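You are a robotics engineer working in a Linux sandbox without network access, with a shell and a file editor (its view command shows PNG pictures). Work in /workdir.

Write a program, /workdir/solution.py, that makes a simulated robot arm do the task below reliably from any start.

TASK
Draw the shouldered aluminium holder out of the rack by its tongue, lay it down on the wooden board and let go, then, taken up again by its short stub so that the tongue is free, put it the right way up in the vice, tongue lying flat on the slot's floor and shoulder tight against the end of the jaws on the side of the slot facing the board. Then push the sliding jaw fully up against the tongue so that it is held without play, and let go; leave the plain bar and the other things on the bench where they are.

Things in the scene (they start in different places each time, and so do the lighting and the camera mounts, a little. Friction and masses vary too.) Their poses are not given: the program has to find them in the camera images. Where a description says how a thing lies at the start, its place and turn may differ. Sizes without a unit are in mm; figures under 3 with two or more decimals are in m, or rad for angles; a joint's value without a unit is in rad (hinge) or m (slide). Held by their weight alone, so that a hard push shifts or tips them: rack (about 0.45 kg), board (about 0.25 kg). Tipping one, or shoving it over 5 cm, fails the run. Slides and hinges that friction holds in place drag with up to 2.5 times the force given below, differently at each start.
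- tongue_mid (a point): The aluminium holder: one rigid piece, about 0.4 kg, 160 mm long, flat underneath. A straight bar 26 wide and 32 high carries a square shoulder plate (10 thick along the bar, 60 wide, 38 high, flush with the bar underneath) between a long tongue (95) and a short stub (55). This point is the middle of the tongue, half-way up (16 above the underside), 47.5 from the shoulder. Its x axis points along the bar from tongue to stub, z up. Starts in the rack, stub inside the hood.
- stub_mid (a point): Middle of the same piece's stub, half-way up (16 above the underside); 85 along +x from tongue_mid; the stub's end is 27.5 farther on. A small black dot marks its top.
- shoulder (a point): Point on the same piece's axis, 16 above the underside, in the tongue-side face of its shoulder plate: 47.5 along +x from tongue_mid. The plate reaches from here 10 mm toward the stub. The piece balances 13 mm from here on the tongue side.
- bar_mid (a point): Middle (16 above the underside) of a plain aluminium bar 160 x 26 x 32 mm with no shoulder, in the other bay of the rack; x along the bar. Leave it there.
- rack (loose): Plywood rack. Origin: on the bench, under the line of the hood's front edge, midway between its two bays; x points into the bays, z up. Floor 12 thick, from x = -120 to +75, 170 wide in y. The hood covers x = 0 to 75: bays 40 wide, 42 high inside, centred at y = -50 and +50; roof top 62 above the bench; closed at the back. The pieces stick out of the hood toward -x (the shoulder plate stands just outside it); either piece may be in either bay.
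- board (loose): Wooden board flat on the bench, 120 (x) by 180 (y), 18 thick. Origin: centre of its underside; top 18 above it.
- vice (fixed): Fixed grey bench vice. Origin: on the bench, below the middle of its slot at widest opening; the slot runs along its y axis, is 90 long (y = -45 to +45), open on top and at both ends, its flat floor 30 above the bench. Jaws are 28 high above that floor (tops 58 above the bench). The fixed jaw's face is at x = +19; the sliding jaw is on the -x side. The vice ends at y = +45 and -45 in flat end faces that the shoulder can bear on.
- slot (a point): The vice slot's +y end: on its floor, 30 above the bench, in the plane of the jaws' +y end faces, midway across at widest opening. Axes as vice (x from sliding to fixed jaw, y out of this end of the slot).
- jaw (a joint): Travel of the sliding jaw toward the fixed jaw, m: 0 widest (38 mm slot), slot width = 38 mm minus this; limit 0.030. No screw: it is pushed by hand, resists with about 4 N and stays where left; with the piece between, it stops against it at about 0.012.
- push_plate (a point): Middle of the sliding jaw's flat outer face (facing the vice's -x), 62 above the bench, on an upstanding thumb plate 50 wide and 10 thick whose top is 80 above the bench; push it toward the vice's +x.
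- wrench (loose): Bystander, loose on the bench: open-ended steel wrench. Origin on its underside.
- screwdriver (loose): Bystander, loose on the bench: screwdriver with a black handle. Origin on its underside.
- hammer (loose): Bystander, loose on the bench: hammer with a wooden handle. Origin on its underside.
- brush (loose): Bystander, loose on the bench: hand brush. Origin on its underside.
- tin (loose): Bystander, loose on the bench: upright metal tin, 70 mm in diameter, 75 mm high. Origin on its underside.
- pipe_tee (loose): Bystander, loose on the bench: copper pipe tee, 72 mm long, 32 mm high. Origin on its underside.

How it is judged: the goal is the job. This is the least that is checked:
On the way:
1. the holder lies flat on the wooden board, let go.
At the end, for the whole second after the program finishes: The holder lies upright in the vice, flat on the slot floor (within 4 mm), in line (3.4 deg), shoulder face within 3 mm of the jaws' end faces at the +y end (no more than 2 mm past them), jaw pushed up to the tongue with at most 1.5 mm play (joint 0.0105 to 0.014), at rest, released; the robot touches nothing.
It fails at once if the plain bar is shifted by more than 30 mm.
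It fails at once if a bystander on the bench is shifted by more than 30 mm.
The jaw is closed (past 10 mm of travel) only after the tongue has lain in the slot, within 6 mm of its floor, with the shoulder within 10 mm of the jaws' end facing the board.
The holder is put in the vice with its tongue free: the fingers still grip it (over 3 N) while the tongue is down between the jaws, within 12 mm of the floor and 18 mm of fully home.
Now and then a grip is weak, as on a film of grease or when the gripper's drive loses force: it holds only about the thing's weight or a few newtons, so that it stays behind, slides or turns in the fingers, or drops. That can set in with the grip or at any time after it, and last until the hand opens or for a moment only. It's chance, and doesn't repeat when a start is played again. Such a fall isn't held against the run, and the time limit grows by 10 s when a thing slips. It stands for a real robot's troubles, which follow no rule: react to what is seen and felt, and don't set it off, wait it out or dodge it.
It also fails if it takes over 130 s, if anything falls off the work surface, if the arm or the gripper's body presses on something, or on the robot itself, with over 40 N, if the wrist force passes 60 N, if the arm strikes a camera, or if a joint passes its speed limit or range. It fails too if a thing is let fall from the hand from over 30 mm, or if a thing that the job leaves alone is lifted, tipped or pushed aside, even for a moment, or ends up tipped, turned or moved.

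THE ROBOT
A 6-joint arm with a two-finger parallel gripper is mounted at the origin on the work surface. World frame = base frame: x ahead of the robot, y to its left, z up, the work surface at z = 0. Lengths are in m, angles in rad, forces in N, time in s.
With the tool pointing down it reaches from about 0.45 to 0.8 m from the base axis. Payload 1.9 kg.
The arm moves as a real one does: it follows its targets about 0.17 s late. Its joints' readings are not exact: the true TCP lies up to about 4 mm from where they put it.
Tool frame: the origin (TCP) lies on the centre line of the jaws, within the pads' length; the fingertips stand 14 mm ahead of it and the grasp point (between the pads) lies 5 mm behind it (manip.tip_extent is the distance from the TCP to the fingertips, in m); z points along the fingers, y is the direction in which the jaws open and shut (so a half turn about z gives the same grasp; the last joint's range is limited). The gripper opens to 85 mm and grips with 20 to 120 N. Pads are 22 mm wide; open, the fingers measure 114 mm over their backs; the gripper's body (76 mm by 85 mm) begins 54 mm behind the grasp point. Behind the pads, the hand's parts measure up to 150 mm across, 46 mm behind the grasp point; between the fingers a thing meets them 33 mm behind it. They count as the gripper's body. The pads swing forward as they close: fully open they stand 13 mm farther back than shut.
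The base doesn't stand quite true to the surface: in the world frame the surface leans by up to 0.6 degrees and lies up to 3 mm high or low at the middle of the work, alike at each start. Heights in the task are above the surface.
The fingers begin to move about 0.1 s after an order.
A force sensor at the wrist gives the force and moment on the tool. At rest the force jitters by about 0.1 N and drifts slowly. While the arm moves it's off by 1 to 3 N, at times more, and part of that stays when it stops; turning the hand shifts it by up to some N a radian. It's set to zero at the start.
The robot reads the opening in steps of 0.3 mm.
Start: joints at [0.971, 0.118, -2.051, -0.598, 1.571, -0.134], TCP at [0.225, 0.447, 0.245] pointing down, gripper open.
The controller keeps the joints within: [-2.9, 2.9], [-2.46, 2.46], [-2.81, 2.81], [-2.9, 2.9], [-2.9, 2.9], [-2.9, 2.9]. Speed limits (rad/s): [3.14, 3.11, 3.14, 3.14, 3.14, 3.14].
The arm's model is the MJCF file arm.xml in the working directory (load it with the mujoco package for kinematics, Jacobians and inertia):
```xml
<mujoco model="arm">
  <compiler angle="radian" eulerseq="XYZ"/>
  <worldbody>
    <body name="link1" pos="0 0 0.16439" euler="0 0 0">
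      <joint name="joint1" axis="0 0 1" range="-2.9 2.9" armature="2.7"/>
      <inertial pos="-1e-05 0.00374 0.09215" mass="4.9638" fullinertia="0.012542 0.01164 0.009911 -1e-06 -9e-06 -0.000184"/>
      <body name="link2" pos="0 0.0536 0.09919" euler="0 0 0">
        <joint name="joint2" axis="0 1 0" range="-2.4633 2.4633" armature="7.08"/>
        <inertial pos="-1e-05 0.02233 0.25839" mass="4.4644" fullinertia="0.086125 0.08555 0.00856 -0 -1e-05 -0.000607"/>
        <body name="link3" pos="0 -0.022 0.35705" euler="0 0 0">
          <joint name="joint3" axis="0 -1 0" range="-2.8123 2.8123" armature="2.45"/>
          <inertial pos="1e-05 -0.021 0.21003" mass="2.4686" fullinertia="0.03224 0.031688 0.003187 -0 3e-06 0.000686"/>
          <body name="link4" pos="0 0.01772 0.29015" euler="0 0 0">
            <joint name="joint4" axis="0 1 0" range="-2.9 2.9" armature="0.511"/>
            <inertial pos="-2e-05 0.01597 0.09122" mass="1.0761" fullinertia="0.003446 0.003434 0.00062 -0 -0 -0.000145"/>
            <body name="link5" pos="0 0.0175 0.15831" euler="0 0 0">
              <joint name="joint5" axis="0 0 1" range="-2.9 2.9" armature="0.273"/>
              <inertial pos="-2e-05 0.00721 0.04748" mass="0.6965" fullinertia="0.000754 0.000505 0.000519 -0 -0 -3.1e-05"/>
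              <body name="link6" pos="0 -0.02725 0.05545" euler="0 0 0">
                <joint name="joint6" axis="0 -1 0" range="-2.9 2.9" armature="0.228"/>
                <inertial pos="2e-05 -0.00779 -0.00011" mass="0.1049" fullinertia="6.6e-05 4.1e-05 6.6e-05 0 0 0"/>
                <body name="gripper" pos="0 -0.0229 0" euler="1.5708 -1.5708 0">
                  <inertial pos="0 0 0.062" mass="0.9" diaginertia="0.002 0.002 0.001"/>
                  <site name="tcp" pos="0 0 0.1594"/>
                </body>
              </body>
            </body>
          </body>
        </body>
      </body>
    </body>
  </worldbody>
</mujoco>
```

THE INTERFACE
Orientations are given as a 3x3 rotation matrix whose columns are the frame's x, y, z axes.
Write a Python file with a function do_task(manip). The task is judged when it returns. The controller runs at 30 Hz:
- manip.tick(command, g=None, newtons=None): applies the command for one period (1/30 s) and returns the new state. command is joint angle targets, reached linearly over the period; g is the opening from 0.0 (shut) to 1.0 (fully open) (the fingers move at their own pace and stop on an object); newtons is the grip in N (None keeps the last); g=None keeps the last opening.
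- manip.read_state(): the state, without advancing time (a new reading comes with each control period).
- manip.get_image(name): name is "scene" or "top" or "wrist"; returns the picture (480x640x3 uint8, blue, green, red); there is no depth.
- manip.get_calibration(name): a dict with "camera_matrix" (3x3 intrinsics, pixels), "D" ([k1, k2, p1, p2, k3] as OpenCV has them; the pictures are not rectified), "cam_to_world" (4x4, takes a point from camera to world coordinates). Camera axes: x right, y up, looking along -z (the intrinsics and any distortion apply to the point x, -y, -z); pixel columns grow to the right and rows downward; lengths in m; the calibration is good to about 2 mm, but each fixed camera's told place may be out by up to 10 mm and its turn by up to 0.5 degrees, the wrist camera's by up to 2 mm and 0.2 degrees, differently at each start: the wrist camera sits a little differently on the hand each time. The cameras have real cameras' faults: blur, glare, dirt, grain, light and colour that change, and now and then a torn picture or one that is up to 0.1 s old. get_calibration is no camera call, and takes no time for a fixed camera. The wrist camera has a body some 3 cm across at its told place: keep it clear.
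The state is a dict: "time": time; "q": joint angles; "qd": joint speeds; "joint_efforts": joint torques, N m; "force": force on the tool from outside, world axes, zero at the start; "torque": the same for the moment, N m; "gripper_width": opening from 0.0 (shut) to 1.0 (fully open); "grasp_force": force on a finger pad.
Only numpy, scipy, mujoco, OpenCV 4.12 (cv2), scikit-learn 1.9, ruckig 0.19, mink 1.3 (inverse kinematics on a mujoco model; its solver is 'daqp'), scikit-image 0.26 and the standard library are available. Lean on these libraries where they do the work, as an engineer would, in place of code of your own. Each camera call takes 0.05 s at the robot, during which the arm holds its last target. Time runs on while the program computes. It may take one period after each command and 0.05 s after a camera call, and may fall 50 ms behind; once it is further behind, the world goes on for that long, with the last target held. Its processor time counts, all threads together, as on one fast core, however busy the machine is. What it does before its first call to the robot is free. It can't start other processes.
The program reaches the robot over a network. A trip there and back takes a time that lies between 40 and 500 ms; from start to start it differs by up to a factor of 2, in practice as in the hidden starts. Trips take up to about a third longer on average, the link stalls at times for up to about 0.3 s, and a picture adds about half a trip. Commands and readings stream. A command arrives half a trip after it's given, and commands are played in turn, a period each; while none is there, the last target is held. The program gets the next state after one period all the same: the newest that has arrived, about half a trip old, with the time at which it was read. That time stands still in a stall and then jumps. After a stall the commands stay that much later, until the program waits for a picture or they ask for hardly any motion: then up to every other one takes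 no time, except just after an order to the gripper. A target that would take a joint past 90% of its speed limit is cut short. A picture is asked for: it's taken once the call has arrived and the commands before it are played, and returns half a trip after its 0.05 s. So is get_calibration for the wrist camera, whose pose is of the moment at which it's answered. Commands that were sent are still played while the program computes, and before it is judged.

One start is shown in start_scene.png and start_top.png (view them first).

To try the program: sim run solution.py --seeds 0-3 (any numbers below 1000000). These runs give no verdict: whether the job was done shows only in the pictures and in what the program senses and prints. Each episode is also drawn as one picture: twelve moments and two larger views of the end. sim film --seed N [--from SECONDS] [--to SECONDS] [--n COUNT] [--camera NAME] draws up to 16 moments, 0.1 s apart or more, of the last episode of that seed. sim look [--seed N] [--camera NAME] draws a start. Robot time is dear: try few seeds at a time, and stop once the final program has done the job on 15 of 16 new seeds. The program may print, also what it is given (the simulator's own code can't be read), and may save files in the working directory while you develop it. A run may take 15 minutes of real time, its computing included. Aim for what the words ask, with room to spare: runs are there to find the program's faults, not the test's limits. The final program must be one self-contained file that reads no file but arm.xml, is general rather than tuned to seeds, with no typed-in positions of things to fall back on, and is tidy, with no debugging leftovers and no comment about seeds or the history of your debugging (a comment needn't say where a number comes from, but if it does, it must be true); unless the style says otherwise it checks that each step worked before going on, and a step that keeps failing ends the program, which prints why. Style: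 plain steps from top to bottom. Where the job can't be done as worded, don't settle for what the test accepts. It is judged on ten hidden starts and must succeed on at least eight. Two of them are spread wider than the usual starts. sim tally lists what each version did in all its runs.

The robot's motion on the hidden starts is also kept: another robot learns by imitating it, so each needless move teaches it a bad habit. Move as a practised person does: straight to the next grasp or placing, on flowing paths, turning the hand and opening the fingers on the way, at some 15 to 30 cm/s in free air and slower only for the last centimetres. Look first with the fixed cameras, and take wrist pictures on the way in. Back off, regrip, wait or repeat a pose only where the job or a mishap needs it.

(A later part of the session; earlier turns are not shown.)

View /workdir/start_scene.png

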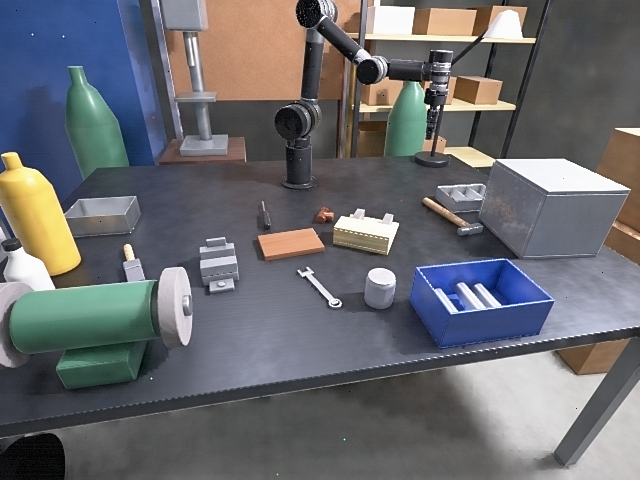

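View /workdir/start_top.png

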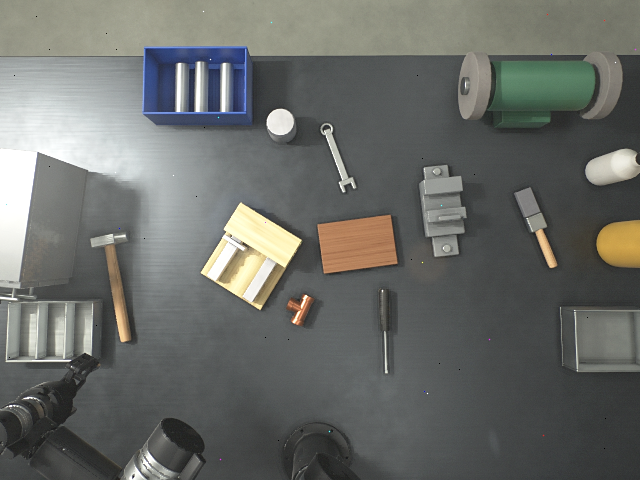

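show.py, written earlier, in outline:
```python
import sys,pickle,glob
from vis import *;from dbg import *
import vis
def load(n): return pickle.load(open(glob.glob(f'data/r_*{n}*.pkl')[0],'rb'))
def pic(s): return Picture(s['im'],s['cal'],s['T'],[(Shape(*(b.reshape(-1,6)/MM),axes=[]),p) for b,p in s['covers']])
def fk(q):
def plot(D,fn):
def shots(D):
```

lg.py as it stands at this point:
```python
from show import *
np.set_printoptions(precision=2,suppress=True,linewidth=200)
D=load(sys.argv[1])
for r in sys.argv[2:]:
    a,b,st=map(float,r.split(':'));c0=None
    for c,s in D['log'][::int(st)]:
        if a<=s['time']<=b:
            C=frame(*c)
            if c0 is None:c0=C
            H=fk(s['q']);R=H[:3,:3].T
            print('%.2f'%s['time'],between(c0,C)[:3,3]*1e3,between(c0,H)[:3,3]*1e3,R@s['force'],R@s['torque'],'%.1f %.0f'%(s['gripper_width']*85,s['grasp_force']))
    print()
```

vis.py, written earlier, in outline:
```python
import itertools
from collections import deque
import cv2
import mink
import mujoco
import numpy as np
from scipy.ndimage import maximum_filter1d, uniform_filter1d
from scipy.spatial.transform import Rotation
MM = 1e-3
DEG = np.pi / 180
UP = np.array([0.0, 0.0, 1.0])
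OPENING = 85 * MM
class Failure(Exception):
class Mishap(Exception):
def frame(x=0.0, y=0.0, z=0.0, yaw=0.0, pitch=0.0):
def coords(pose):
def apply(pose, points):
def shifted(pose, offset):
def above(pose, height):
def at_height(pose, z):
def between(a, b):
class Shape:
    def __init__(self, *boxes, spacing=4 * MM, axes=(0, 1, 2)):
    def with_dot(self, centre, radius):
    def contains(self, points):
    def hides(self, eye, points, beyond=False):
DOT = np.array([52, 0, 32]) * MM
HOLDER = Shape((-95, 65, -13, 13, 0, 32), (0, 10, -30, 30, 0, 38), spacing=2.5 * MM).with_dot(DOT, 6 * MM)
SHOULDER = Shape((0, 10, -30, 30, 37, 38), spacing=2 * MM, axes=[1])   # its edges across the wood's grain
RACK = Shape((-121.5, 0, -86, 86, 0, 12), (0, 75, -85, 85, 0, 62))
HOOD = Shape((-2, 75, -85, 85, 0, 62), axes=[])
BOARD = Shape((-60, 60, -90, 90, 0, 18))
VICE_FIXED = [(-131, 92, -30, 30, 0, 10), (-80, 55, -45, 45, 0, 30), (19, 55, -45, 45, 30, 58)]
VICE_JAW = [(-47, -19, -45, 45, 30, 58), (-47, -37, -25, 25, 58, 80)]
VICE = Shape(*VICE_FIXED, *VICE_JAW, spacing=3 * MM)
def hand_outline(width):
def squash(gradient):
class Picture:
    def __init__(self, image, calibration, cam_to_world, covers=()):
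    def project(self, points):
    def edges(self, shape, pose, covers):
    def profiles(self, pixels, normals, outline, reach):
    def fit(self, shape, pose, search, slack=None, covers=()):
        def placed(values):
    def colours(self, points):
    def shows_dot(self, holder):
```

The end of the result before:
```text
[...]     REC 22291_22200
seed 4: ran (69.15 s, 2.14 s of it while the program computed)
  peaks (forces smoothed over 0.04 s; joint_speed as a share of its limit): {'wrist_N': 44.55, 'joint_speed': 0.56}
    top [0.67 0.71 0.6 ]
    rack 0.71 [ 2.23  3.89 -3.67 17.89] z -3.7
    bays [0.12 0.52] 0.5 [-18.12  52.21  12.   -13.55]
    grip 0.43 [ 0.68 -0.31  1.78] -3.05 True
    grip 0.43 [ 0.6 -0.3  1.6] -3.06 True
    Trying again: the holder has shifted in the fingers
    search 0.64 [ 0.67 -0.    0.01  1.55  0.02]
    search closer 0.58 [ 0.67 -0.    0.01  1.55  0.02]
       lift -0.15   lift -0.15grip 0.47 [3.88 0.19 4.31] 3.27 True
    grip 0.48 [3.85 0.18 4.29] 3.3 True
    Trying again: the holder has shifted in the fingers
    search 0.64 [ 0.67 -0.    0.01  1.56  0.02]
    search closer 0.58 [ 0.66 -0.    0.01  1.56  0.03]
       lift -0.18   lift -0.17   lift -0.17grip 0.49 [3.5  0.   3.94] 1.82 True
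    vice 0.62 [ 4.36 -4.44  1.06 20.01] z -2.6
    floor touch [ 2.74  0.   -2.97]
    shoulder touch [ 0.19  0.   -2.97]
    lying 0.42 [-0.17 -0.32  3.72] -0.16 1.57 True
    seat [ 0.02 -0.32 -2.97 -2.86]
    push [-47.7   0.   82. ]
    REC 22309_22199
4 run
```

```bash
cd /workdir; cat > t11.py <<'E'
from show import *
np.set_printoptions(precision=2,suppress=True,linewidth=200)
out=[]
for n,k in (('22291',2),('22309',2),('22322',2),('22291',6),('22322',4),('22322',8),('22261',1),('22322',1)):
    D=load(n);p=pic(D['shots'][k]);fs=[f for f in D['fits'] if f[0]==k and f[1] in('HOLDER','SHOULDER','VICE')]
    p.image=(p.image/255)**(.5)*255
    im=draw(p,[(globals()[f[1]],f[3],[(globals()[a],b) for a,b in f[5]]) for f in fs],2.4)
    out.append(im[140:1000,560:1060] if k>1 else cv2.resize(im[240:900,400:1200],(500,860)))
cv2.imwrite('m.png',grid(out,4))
E
python t11.py
```

View /workdir/m.png

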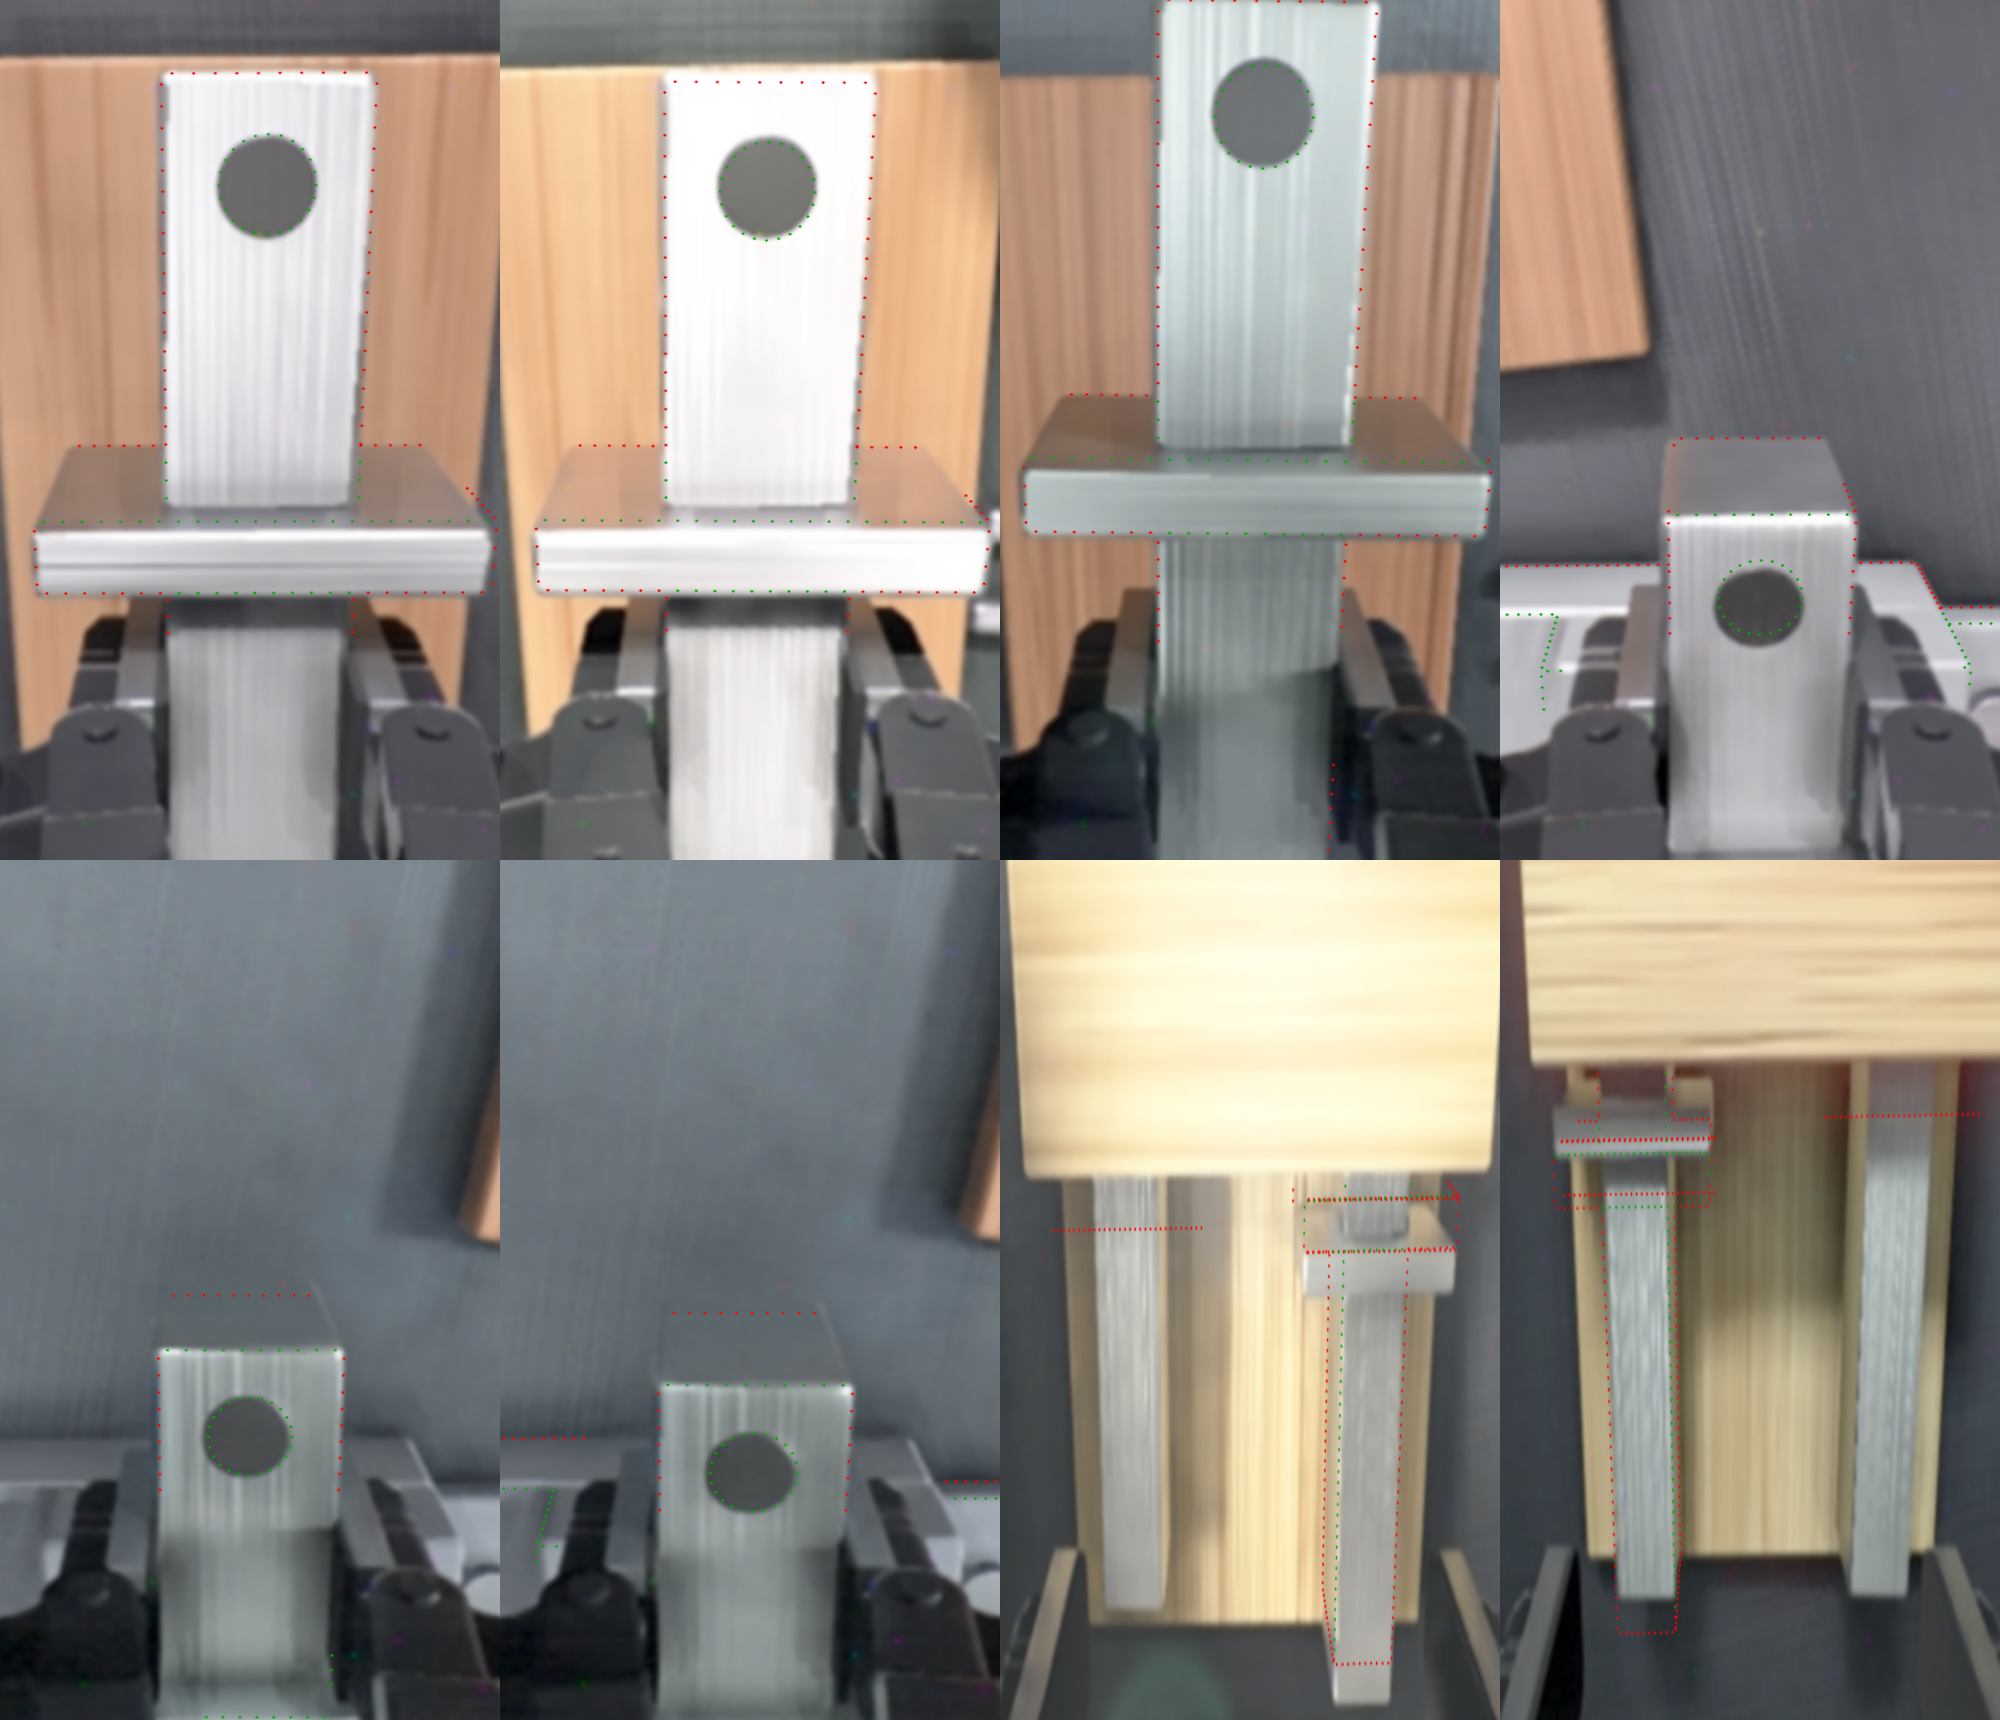

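```bash
cd /workdir; cat > pk.py <<'E'
from show import *
np.set_printoptions(precision=1,suppress=True,linewidth=200)
for n in sys.argv[1:]:
    D=load(n);L=D['log'];F=np.array([np.linalg.norm(s['force']) for _,s in L]);m=maximum_filter1d(F,45);last=-99
    for k in np.flatnonzero((F==m)&(F>16)):
        if k-last>20:s=L[k][1];H=fk(s['q']);print(n,'t=%.1f'%s['time'],'F',H[:3,:3].T@s['force'],'at',H[:3,3]*1e3,'w %.0f g %.0f'%(s['gripper_width']*85,s['grasp_force']))
        last=k
E
python pk.py 22322 22291 22309; python show.py 22322;  python lg.py 22291 42:47:4
cat > t12.py <<'E'
from show import *
np.set_printoptions(precision=2,suppress=True,linewidth=200)
res={}
for f in sorted(glob.glob('data/r_*'))+sorted(glob.glob('old/r_*')):
    if '21930' in f:continue
    D=pickle.load(open(f,'rb'));seen=set()
    for q in D['fits']:
        if q[1]!='HOLDER' or q[0]<2 or q[0] in seen or q[5]:continue
        seen.add(q[0]);p=pic(D['shots'][q[0]]);H=D['shots'][q[0]]['covers'][0][1];g=between(q[2],H)[:3,3]
        if g[2]>.04:continue
        r,sc=p.fit(HOLDER,q[2],dict(x=9*MM,y=3*MM,z=10*MM),dict(yaw=.5*DEG))
        P,px,n,o=p.edges(HOLDER,r,[]);T=p.profiles(px,n,o,6);k=T.argmax(1).clip(1,11);i=np.arange(len(k));off=k-6+.5*(T[i,k+1]-T[i,k-1])/np.maximum(2*T[i,k]-T[i,k+1]-T[i,k-1],1e-3)
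        P=np.round(P*1e3,1);dot=np.hypot(P[:,0]-52,P[:,1])<6.3;dot&=P[:,2]==32
        dy=off*np.sign(n[:,1]);dx=off*np.sign(n[:,0]);md=lambda v,s:np.median(v[s]) if s.any() else np.nan
        top=P[:,2]==32;pl=P[:,2]==38
        print(f[7:12],q[0],g*1e3,between(r,H)[:3,3]*1e3,'%.2f'%sc,np.array([md(dx,top&(P[:,1]==13)),md(dx,top&(P[:,1]==-13)),md(dy,top&(P[:,0]==65)),md(dy,dot&(P[:,0]>56)),md(dy,dot&(P[:,0]<48)),md(dy,pl&(P[:,0]==10)),md(dy,pl&(P[:,0]==0)),md(dx,pl&(P[:,1]==30)),md(dx,pl&(P[:,1]==-30)),md(dy,(P[:,2]==0)&np.isin(P[:,0],(10,65)))]))
print('left right end dotfar dotnear plate10 plate0 plL plR bottom')
E
python t12.py
```

View /workdir/m2.png

```text
22322 t=30.5 F [ 2.4  4.1 21.1] at [566.6  86.4  37.7] w 24 g 104
22322 t=54.8 F [ 1.9  4.1 20.9] at [565.6  86.4  37.4] w 25 g 45
22322 t=71.3 F [19.1  0.4  5.3] at [453.  -92.8  50.5] w 25 g 100
22322 t=77.7 F [14.  25.9 22.4] at [ 420.5 -179.5   83. ] w -0 g 14
22291 t=21.4 F [ 1.8  6.6 24.4] at [ 508.1 -132.2   38.8] w 25 g 85
22291 t=43.9 F [ 6.6 34.  25.1] at [ 507.6 -326.8   82.5] w -0 g 17
22309 t=21.3 F [-0.3  2.9 17.3] at [665.3 -22.2  35.4] w 25 g 85
22309 t=44.2 F [-1.1  4.1 19.5] at [666.   29.9  32.5] w 25 g 102
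22309 t=60.4 F [14.3  2.2  9.7] at [ 569.9 -139.3   47.1] w 25 g 99
22309 t=66.2 F [ 8.9 35.1 25. ] at [ 503.6 -205.4   79.2] w -0 g 18
42.08 [-0.  0.  0.] [-2.09  2.05  0.82] [-2.07  6.14  5.03] [ 0.99  0.37 -0.04] -0.0 3
42.19 [-0.  -0.4  0. ] [-2.13  1.72  0.84] [-2.09  6.08  5.07] [ 0.98  0.38 -0.03] -0.0 3
42.33 [ 0.  -0.8  0. ] [-2.09  1.3   0.82] [-1.95  6.06  4.94] [ 0.98  0.39 -0.03] -0.0 3
42.46 [-0.  -1.2  0. ] [-2.1   0.89  0.86] [-1.98  5.87  4.95] [ 0.97  0.39 -0.02] -0.0 3
42.60 [ 0.  -1.6  0. ] [-2.12  0.49  0.85] [-2.03  6.24  5.  ] [ 0.98  0.38 -0.03] -0.0 3
42.73 [-0. -2.  0.] [-2.12  0.1   0.83] [-2.05  6.05  4.99] [ 0.97  0.38 -0.04] -0.0 3
42.84 [-0.  -2.4  0. ] [-2.12 -0.21  0.8 ] [-2.09  6.02  4.91] [ 0.98  0.39 -0.03] -0.0 3
42.99 [-0.  -2.8  0. ] [-2.14 -0.67  0.81] [-1.8   6.42  5.01] [ 0.97  0.38 -0.03] -0.0 3
43.14 [-0.  -3.2  0. ] [-2.15 -0.98  0.75] [-0.65  9.39  7.77] [ 1.58  0.16 -0.  ] -0.0 5
43.28 [-0.  -3.6  0. ] [-2.17 -1.14  0.74] [ 0.39 14.06 10.97] [ 2.39 -0.04 -0.  ] -0.0 7
43.42 [-0.   -1.18  0.  ] [-2.22 -1.23  0.68] [ 1.58 18.9  13.93] [ 3.17 -0.29  0.02] -0.0 9
43.54 [-0.   -0.63  0.  ] [-2.22 -1.32  0.64] [ 3.06 22.67 17.2 ] [ 3.88 -0.52  0.03] -0.0 11
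43.68 [-0.    1.92  0.76] [-2.23 -1.41  0.56] [ 4.23 27.41 20.28] [ 4.7  -0.77  0.05] -0.0 14
43.80 [ 0.    5.3  10.67] [-2.27 -1.5   0.54] [ 5.62 31.74 23.38] [ 5.43 -1.    0.07] -0.0 16
43.94 [ 0.    6.71 36.76] [-2.26 -1.53  0.49] [ 6.59 33.7  25.16] [ 5.82 -1.15  0.08] -0.0 17
44.08 [ 0.    6.82 61.33] [-2.2  -1.34  0.42] [ 1.58 24.48 25.65] [ 4.1  -0.3   0.02] -0.0 12
44.19 [ 0.    6.82 69.52] [-1.28 -0.01 -0.23] [ 0.47  0.28 -0.56] [-0.03 -0.02  0.01] -0.0 0
44.31 [ 0.    6.82 70.  ] [0.33 2.61 3.43] [-0.28  0.78 -1.42] [0.   0.03 0.01] 0.0 0
44.47 [ 0.    6.82 70.  ] [ 2.29  6.22 25.39] [ 1.23  0.26 -0.3 ] [ 0.01 -0.01  0.01] 0.0 0
44.61 [ 0.    6.82 70.  ] [ 2.51  6.63 51.56] [0.03 0.32 1.01] [0.   0.01 0.  ] 0.0 0
44.76 [ 0.    6.82 70.  ] [ 2.19  6.22 66.24] [-0.46  0.23  0.64] [-0.01 -0.   -0.01] 0.0 0
44.83 [ 0.    6.82 70.  ] [ 1.9   6.55 67.68] [-0.05 -0.06 -0.05] [0.01 0.   0.  ] 0.0 0

22291 2 [-22.  -0.  20.] [-22.45   0.02  21.84] 0.34 [ 1.58 -2.72 -0.73 -0.34  0.54  2.78  0.48  0.3  -1.32  3.94]
22291 3 [-22.  -0.  20.] [-22.43   0.01  21.9 ] 0.34 [ 1.56 -2.69 -0.89 -0.45  0.44  2.8   0.5   0.3  -1.22  3.95]
22291 6 [30.  0. 20.] [33.79  0.22 22.29] 0.41 [ 0.21 -0.2   0.19  3.15  4.11   nan   nan   nan   nan -1.79]
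22291 7 [32.46  0.05 24.14] [30.69 -0.02 21.02] 0.43 [ 2.47 -0.46 -1.94  0.21  0.83  0.     nan   nan   nan  2.04]
22309 2 [-22.  -0.  20.] [-20.98  -0.31  24.72] 0.39 [    1.23    -0.43 -5930.34    -4.71    -3.3      1.43     0.26    -0.7      1.74     2.58]
22309 3 [-22.   0.  20.] [-21.86  -0.27  23.33] 0.37 [     1.6      -1.35 -11491.       -1.98     -1.06      2.36      0.78      0.12      0.89      3.68]
22309 6 [30.  0. 20.] [33.44  0.21 23.62] 0.43 [ 0.16 -0.02  0.33  3.41  4.89 -6.57   nan   nan   nan -1.26]
22309 7 [30.  0. 20.] [33.47  0.21 23.64] 0.43 [ 0.16 -0.02  0.26  3.35  4.84 -6.59   nan   nan   nan -1.49]
22309 10 [30.  0. 20.] [33.38 -0.03 23.03] 0.46 [ 0.14 -0.08  0.44  3.37  4.87  2.45   nan   nan   nan -1.44]
22309 11 [32.52 -0.09 23.73] [31.33  0.27 20.83] 0.42 [ 1.78 -0.23 -2.    0.35  1.35  0.94   nan   nan   nan -0.17]
22322 2 [-22.  -0.  20.] [-30.49  -1.42  23.01] 0.43 [ 0.68 -0.24  0.28 -2.71 -0.94  4.43  0.2  -0.72  1.18  3.45]
22322 3 [-30.21  -1.24  19.99] [-30.39  -0.51  21.31] 0.45 [ 0.1  -0.13  0.52 -2.18 -0.46  4.58  0.06 -0.65  0.95  3.84]
22322 4 [30.  0. 20.] [31.17 -1.21 24.58] 0.40 [ 0.13 -0.08 -0.1   0.07  1.85  5.16   nan   nan   nan -0.79]
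22322 5 [30.  0. 20.] [31.21 -1.21 24.71] 0.41 [ 0.1  -0.04 -0.07  0.01  1.87  5.34   nan   nan   nan  1.66]
22322 8 [30.  0. 20.] [33.77 -1.06 18.25] 0.41 [ 0.2   0.01 -0.11  0.    0.86   nan   nan   nan   nan -2.06]
22322 9 [30.  0. 20.] [34.72 -1.05 18.6 ] 0.40 [0.22 0.12 0.08 0.02 0.03  nan  nan  nan  nan 4.73]
22322 10 [30.  0. 20.] [34.71 -1.05 18.59] 0.40 [ 0.2   0.11 -0.03  0.04  0.09   nan   nan   nan   nan  4.19]
22322 13 [30.  0. 20.] [33.77 -1.32 18.9 ] 0.44 [ 0.25  0.06 -0.25 -0.04  1.19   nan   nan   nan   nan -3.89]
22322 14 [30.  0. 20.] [33.73 -1.32 18.86] 0.45 [ 0.25  0.09 -0.29  0.02  1.22   nan   nan   nan   nan -3.61]
22322 15 [30. -0. 20.] [33.76 -1.32 18.9 ] 0.44 [ 0.25  0.12 -0.28 -0.06  1.18   nan   nan   nan   nan  3.86]
22322 16 [32.86 -1.7  18.82] [30.64 -1.44 19.58] 0.43 [ 1.03 -0.22 -0.   -0.6   0.08   nan   nan   nan   nan -0.06]
1668_ 3 [-21.04  -0.45  21.3 ] [-19.03   0.82  22.8 ] 0.49 [   0.42   -0.54   -1.45   -0.11   -0.1     1.14    0.19    0.42   -2.08 1933.51]
1934_ 2 [-22.   0.  21.] [-19.54  -1.69  30.74] 0.38 [ 1.62 -0.61 -0.89 -3.05 -2.23  0.09 -4.08  1.59  1.02  0.67]
1934_ 3 [-22.   0.  21.] [-19.55  -1.7   30.72] 0.39 [ 1.6  -0.51 -0.79 -3.03 -2.22  0.1  -4.07  1.73  0.85  0.66]
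1940_ 2 [-22.  -0.  21.] [-19.9   -0.33  25.75] 0.35 [ 2.11 -1.07 -0.54  0.05  0.61  2.9   0.88  1.38  0.12  4.09]
1940_ 3 [-20.52   0.15  20.97] [-19.56   0.25  24.37] 0.35 [ 2.77 -0.83 -0.35 -0.08  0.51  2.06  0.22  2.5   0.02  3.31]
1940_ 4 [30. -0. 21.] [30.65 -0.63 24.99] 0.50 [ 3.4  -0.47 -1.19  0.74  1.26 -0.09   nan   nan   nan -0.19]
1940_ 5 [29.92 -0.25 20.14] [30.54  0.96 23.96] 0.46 [ 2.3  -0.25 -2.16  0.05  0.61  0.02   nan   nan   nan  0.89]
left right end dotfar dotnear plate10 plate0 plL plR bottom
```

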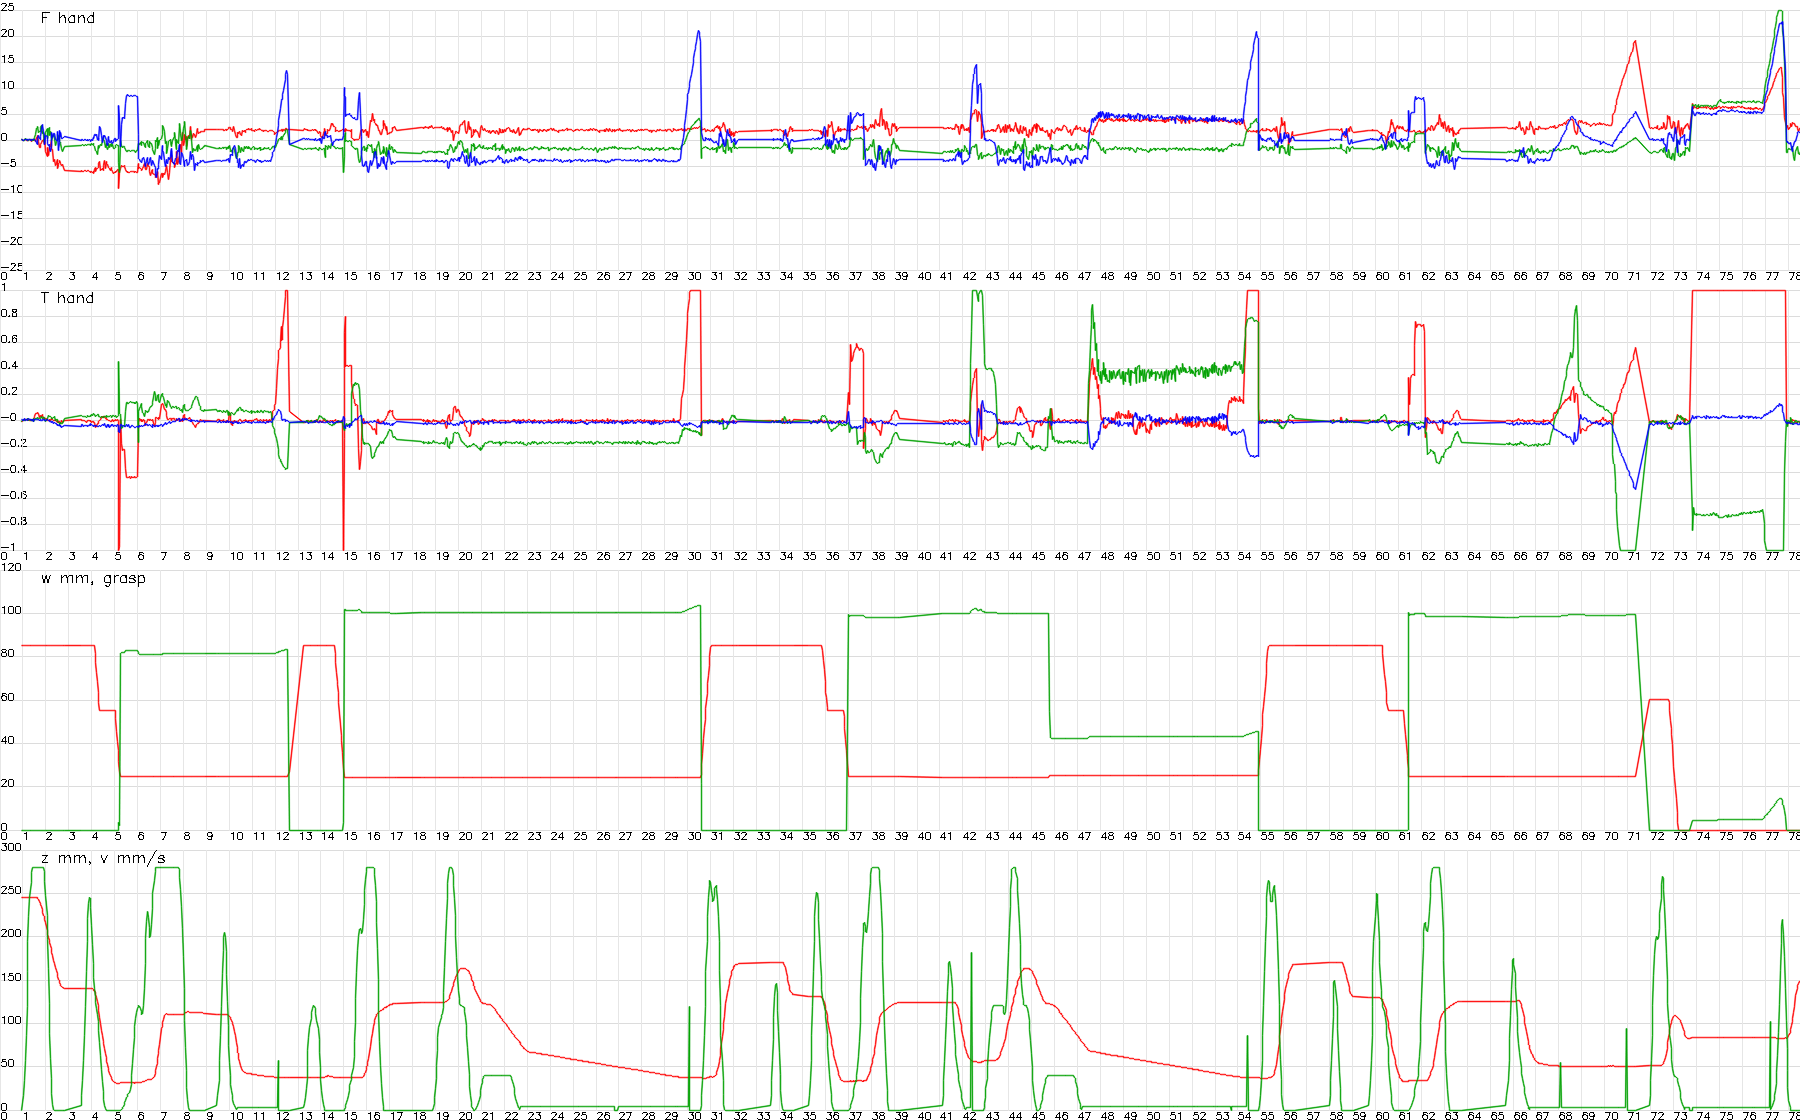

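```bash
cd /workdir; python lg.py 22322 41.9:42.6:2; cat > t13.py <<'E'
from show import *
import vis
np.set_printoptions(precision=2,suppress=True,linewidth=200)
S=[('22291',2),('22291',6),('22291',7),('22309',2),('22309',6),('22309',10),('22309',11),('22322',2),('22322',3),('22322',4),('22322',16),('21668',2),('21668',3),('21668',4),('21668',5)]
I=[]
for n,k in S:
    D=pickle.load(open(glob.glob(f'*/r_{n}*')[0],'rb'));p=pic(D['shots'][k]);H=D['shots'][k]['covers'][0][1]
    q=[q for q in D['fits'] if q[0]==k and q[1]=='HOLDER'];x=between(q[0][3],H)[0,3] if q else (-.02 if k<4 else .03)
    I.append((n,k,p,H,x))
def ev(w,e,p0,p1,pw,dx,r,show=False):
    sh=Shape((-e-30,e,-w,w,0,32),(p0,p1,-pw,pw,0,38),spacing=2.5*MM).with_dot(np.array([dx,0,32])*MM,r*MM);o=[]
    for n,k,p,H,x in I:
        q,sc=p.fit(sh,H@frame(-x,0,-.0207),dict(x=4*MM,y=3*MM,z=6*MM),dict(yaw=.5*DEG));o.append(np.r_[between(q,H)[:3,3]*1e3,sc])
        if show:
            q2,s2=p.fit(sh,H@frame(-x,0,-.0207),dict(x=4*MM,y=3*MM,z=6*MM),dict(yaw=.5*DEG,pitch=5*DEG));print(n,k,o[-1],coords(between(q2,H))[4]/DEG)
    o=np.array(o);return o[:,3].mean(),o[:,2].mean(),o[:,2].std()
v=np.array([12.6,64.6,.3,9.3,29.6,52,6.]);f=lambda v:(lambda a:a[0]-.004*abs(a[1]-20.7)-.004*a[2])(ev(*v))
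best=f(v);print(ev(*v))
for st in (.4,.2):
  for i in range(7):
    for d in (st,-st):
        while True:
            u=v.copy();u[i]+=d;s=f(u)
            if s>best:best,v=s,u
            else:break
print(v,ev(*v,show=True))
E
export OMP_NUM_THREADS=1 OPENBLAS_NUM_THREADS=1; python t13.py
```

```text
41.92 [0. 0. 0.] [ 2.59 -1.01 44.31] [ 2.89 -2.34 -2.35] [-0.01 -0.19 -0.03] 24.3 100
41.99 [-0.14  0.   -0.79] [ 2.44 -0.69 33.74] [ 3.02 -1.88 -4.7 ] [-0.01 -0.19 -0.03] 24.3 100
42.06 [-0.2  0.  -1.1] [ 2.26 -0.32 24.39] [ 1.86 -1.89 -3.89] [-0.01 -0.2  -0.03] 24.3 100
42.12 [-0.21 -0.   -1.16] [ 1.96 -0.07 16.96] [ 2.07 -1.38 -4.12] [-0.01 -0.19 -0.03] 24.3 100
42.17 [-0.27  0.   -1.36] [ 1.67 -0.04 12.68] [ 2.21 -2.25 -3.91] [-0.01 -0.2  -0.03] 24.3 100
42.26 [-0.33 -0.   -1.56] [ 1.05 -0.04  7.46] [ 2.33 -2.85 -3.55] [-0.01 -0.18 -0.02] 24.3 100
42.33 [-0.39 -0.   -1.76] [ 0.61 -0.14  4.65] [ 3.46 -2.61  1.89] [ 0.08  0.28 -0.07] 24.3 100
42.38 [-0.42 -0.    4.21] [ 0.18 -0.54  3.58] [ 4.36 -1.54  6.68] [ 0.21  0.68 -0.12] 24.3 101
42.47 [-0.42 -0.    4.21] [-0.3  -0.97  2.34] [ 5.1  -1.32 11.89] [ 0.31  1.14 -0.16] 24.3 102
42.49 [-0.42 -0.    4.21] [-0.35 -1.07  2.16] [ 5.02 -1.25 12.7 ] [ 0.33  1.22 -0.17] 24.3 102
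42.56 [-0.42 -0.    4.21] [-0.55 -1.25  1.87] [ 5.84 -0.86 14.04] [ 0.38  1.33 -0.18] 24.3 102

(np.float64(0.5025290008199589), np.float64(19.600992054769236), np.float64(1.4227448622348122))
22291 2 [-21.93  -0.25  22.34   0.54] -1.1738426827972939
22291 6 [32.68 -0.24 17.41  0.56] 1.0807045733849707
22291 7 [31.9   0.5  23.04  0.49] -0.7297411565397339
22309 2 [-22.41  -0.41  21.78   0.57] -1.3459128556762272
22309 6 [32.24 -0.32 18.15  0.61] 0.9048028571106788
22309 10 [32.76 -0.4  18.68  0.6 ] 1.2322983594435537
22309 11 [31.56  0.46 19.99  0.5 ] -0.7056452118515268
22322 2 [-30.72  -1.65  20.63   0.47] -0.5112668584396172
22322 3 [-30.53  -0.8   18.9    0.49] -0.21605171305526966
22322 4 [31.04 -1.51 22.57  0.43] 0.7116214161597277
22322 16 [31.61 -1.   20.62  0.41] 0.2001955742700571
21668 2 [-18.87   0.53  22.21   0.49] -0.4727350861830521
21668 3 [-18.78   0.73  22.54   0.53] -0.10605914691029002
21668 4 [33.13  0.35 22.43  0.53] -1.3838847710023614
21668 5 [30.86  0.72 17.69  0.58] -2.0207967791842005
[12.6 65.8  0.3  9.3 29.6 52.2  6. ] (np.float64(0.5196363374127836), np.float64(20.59830618004197), np.float64(1.925167812671157))
```

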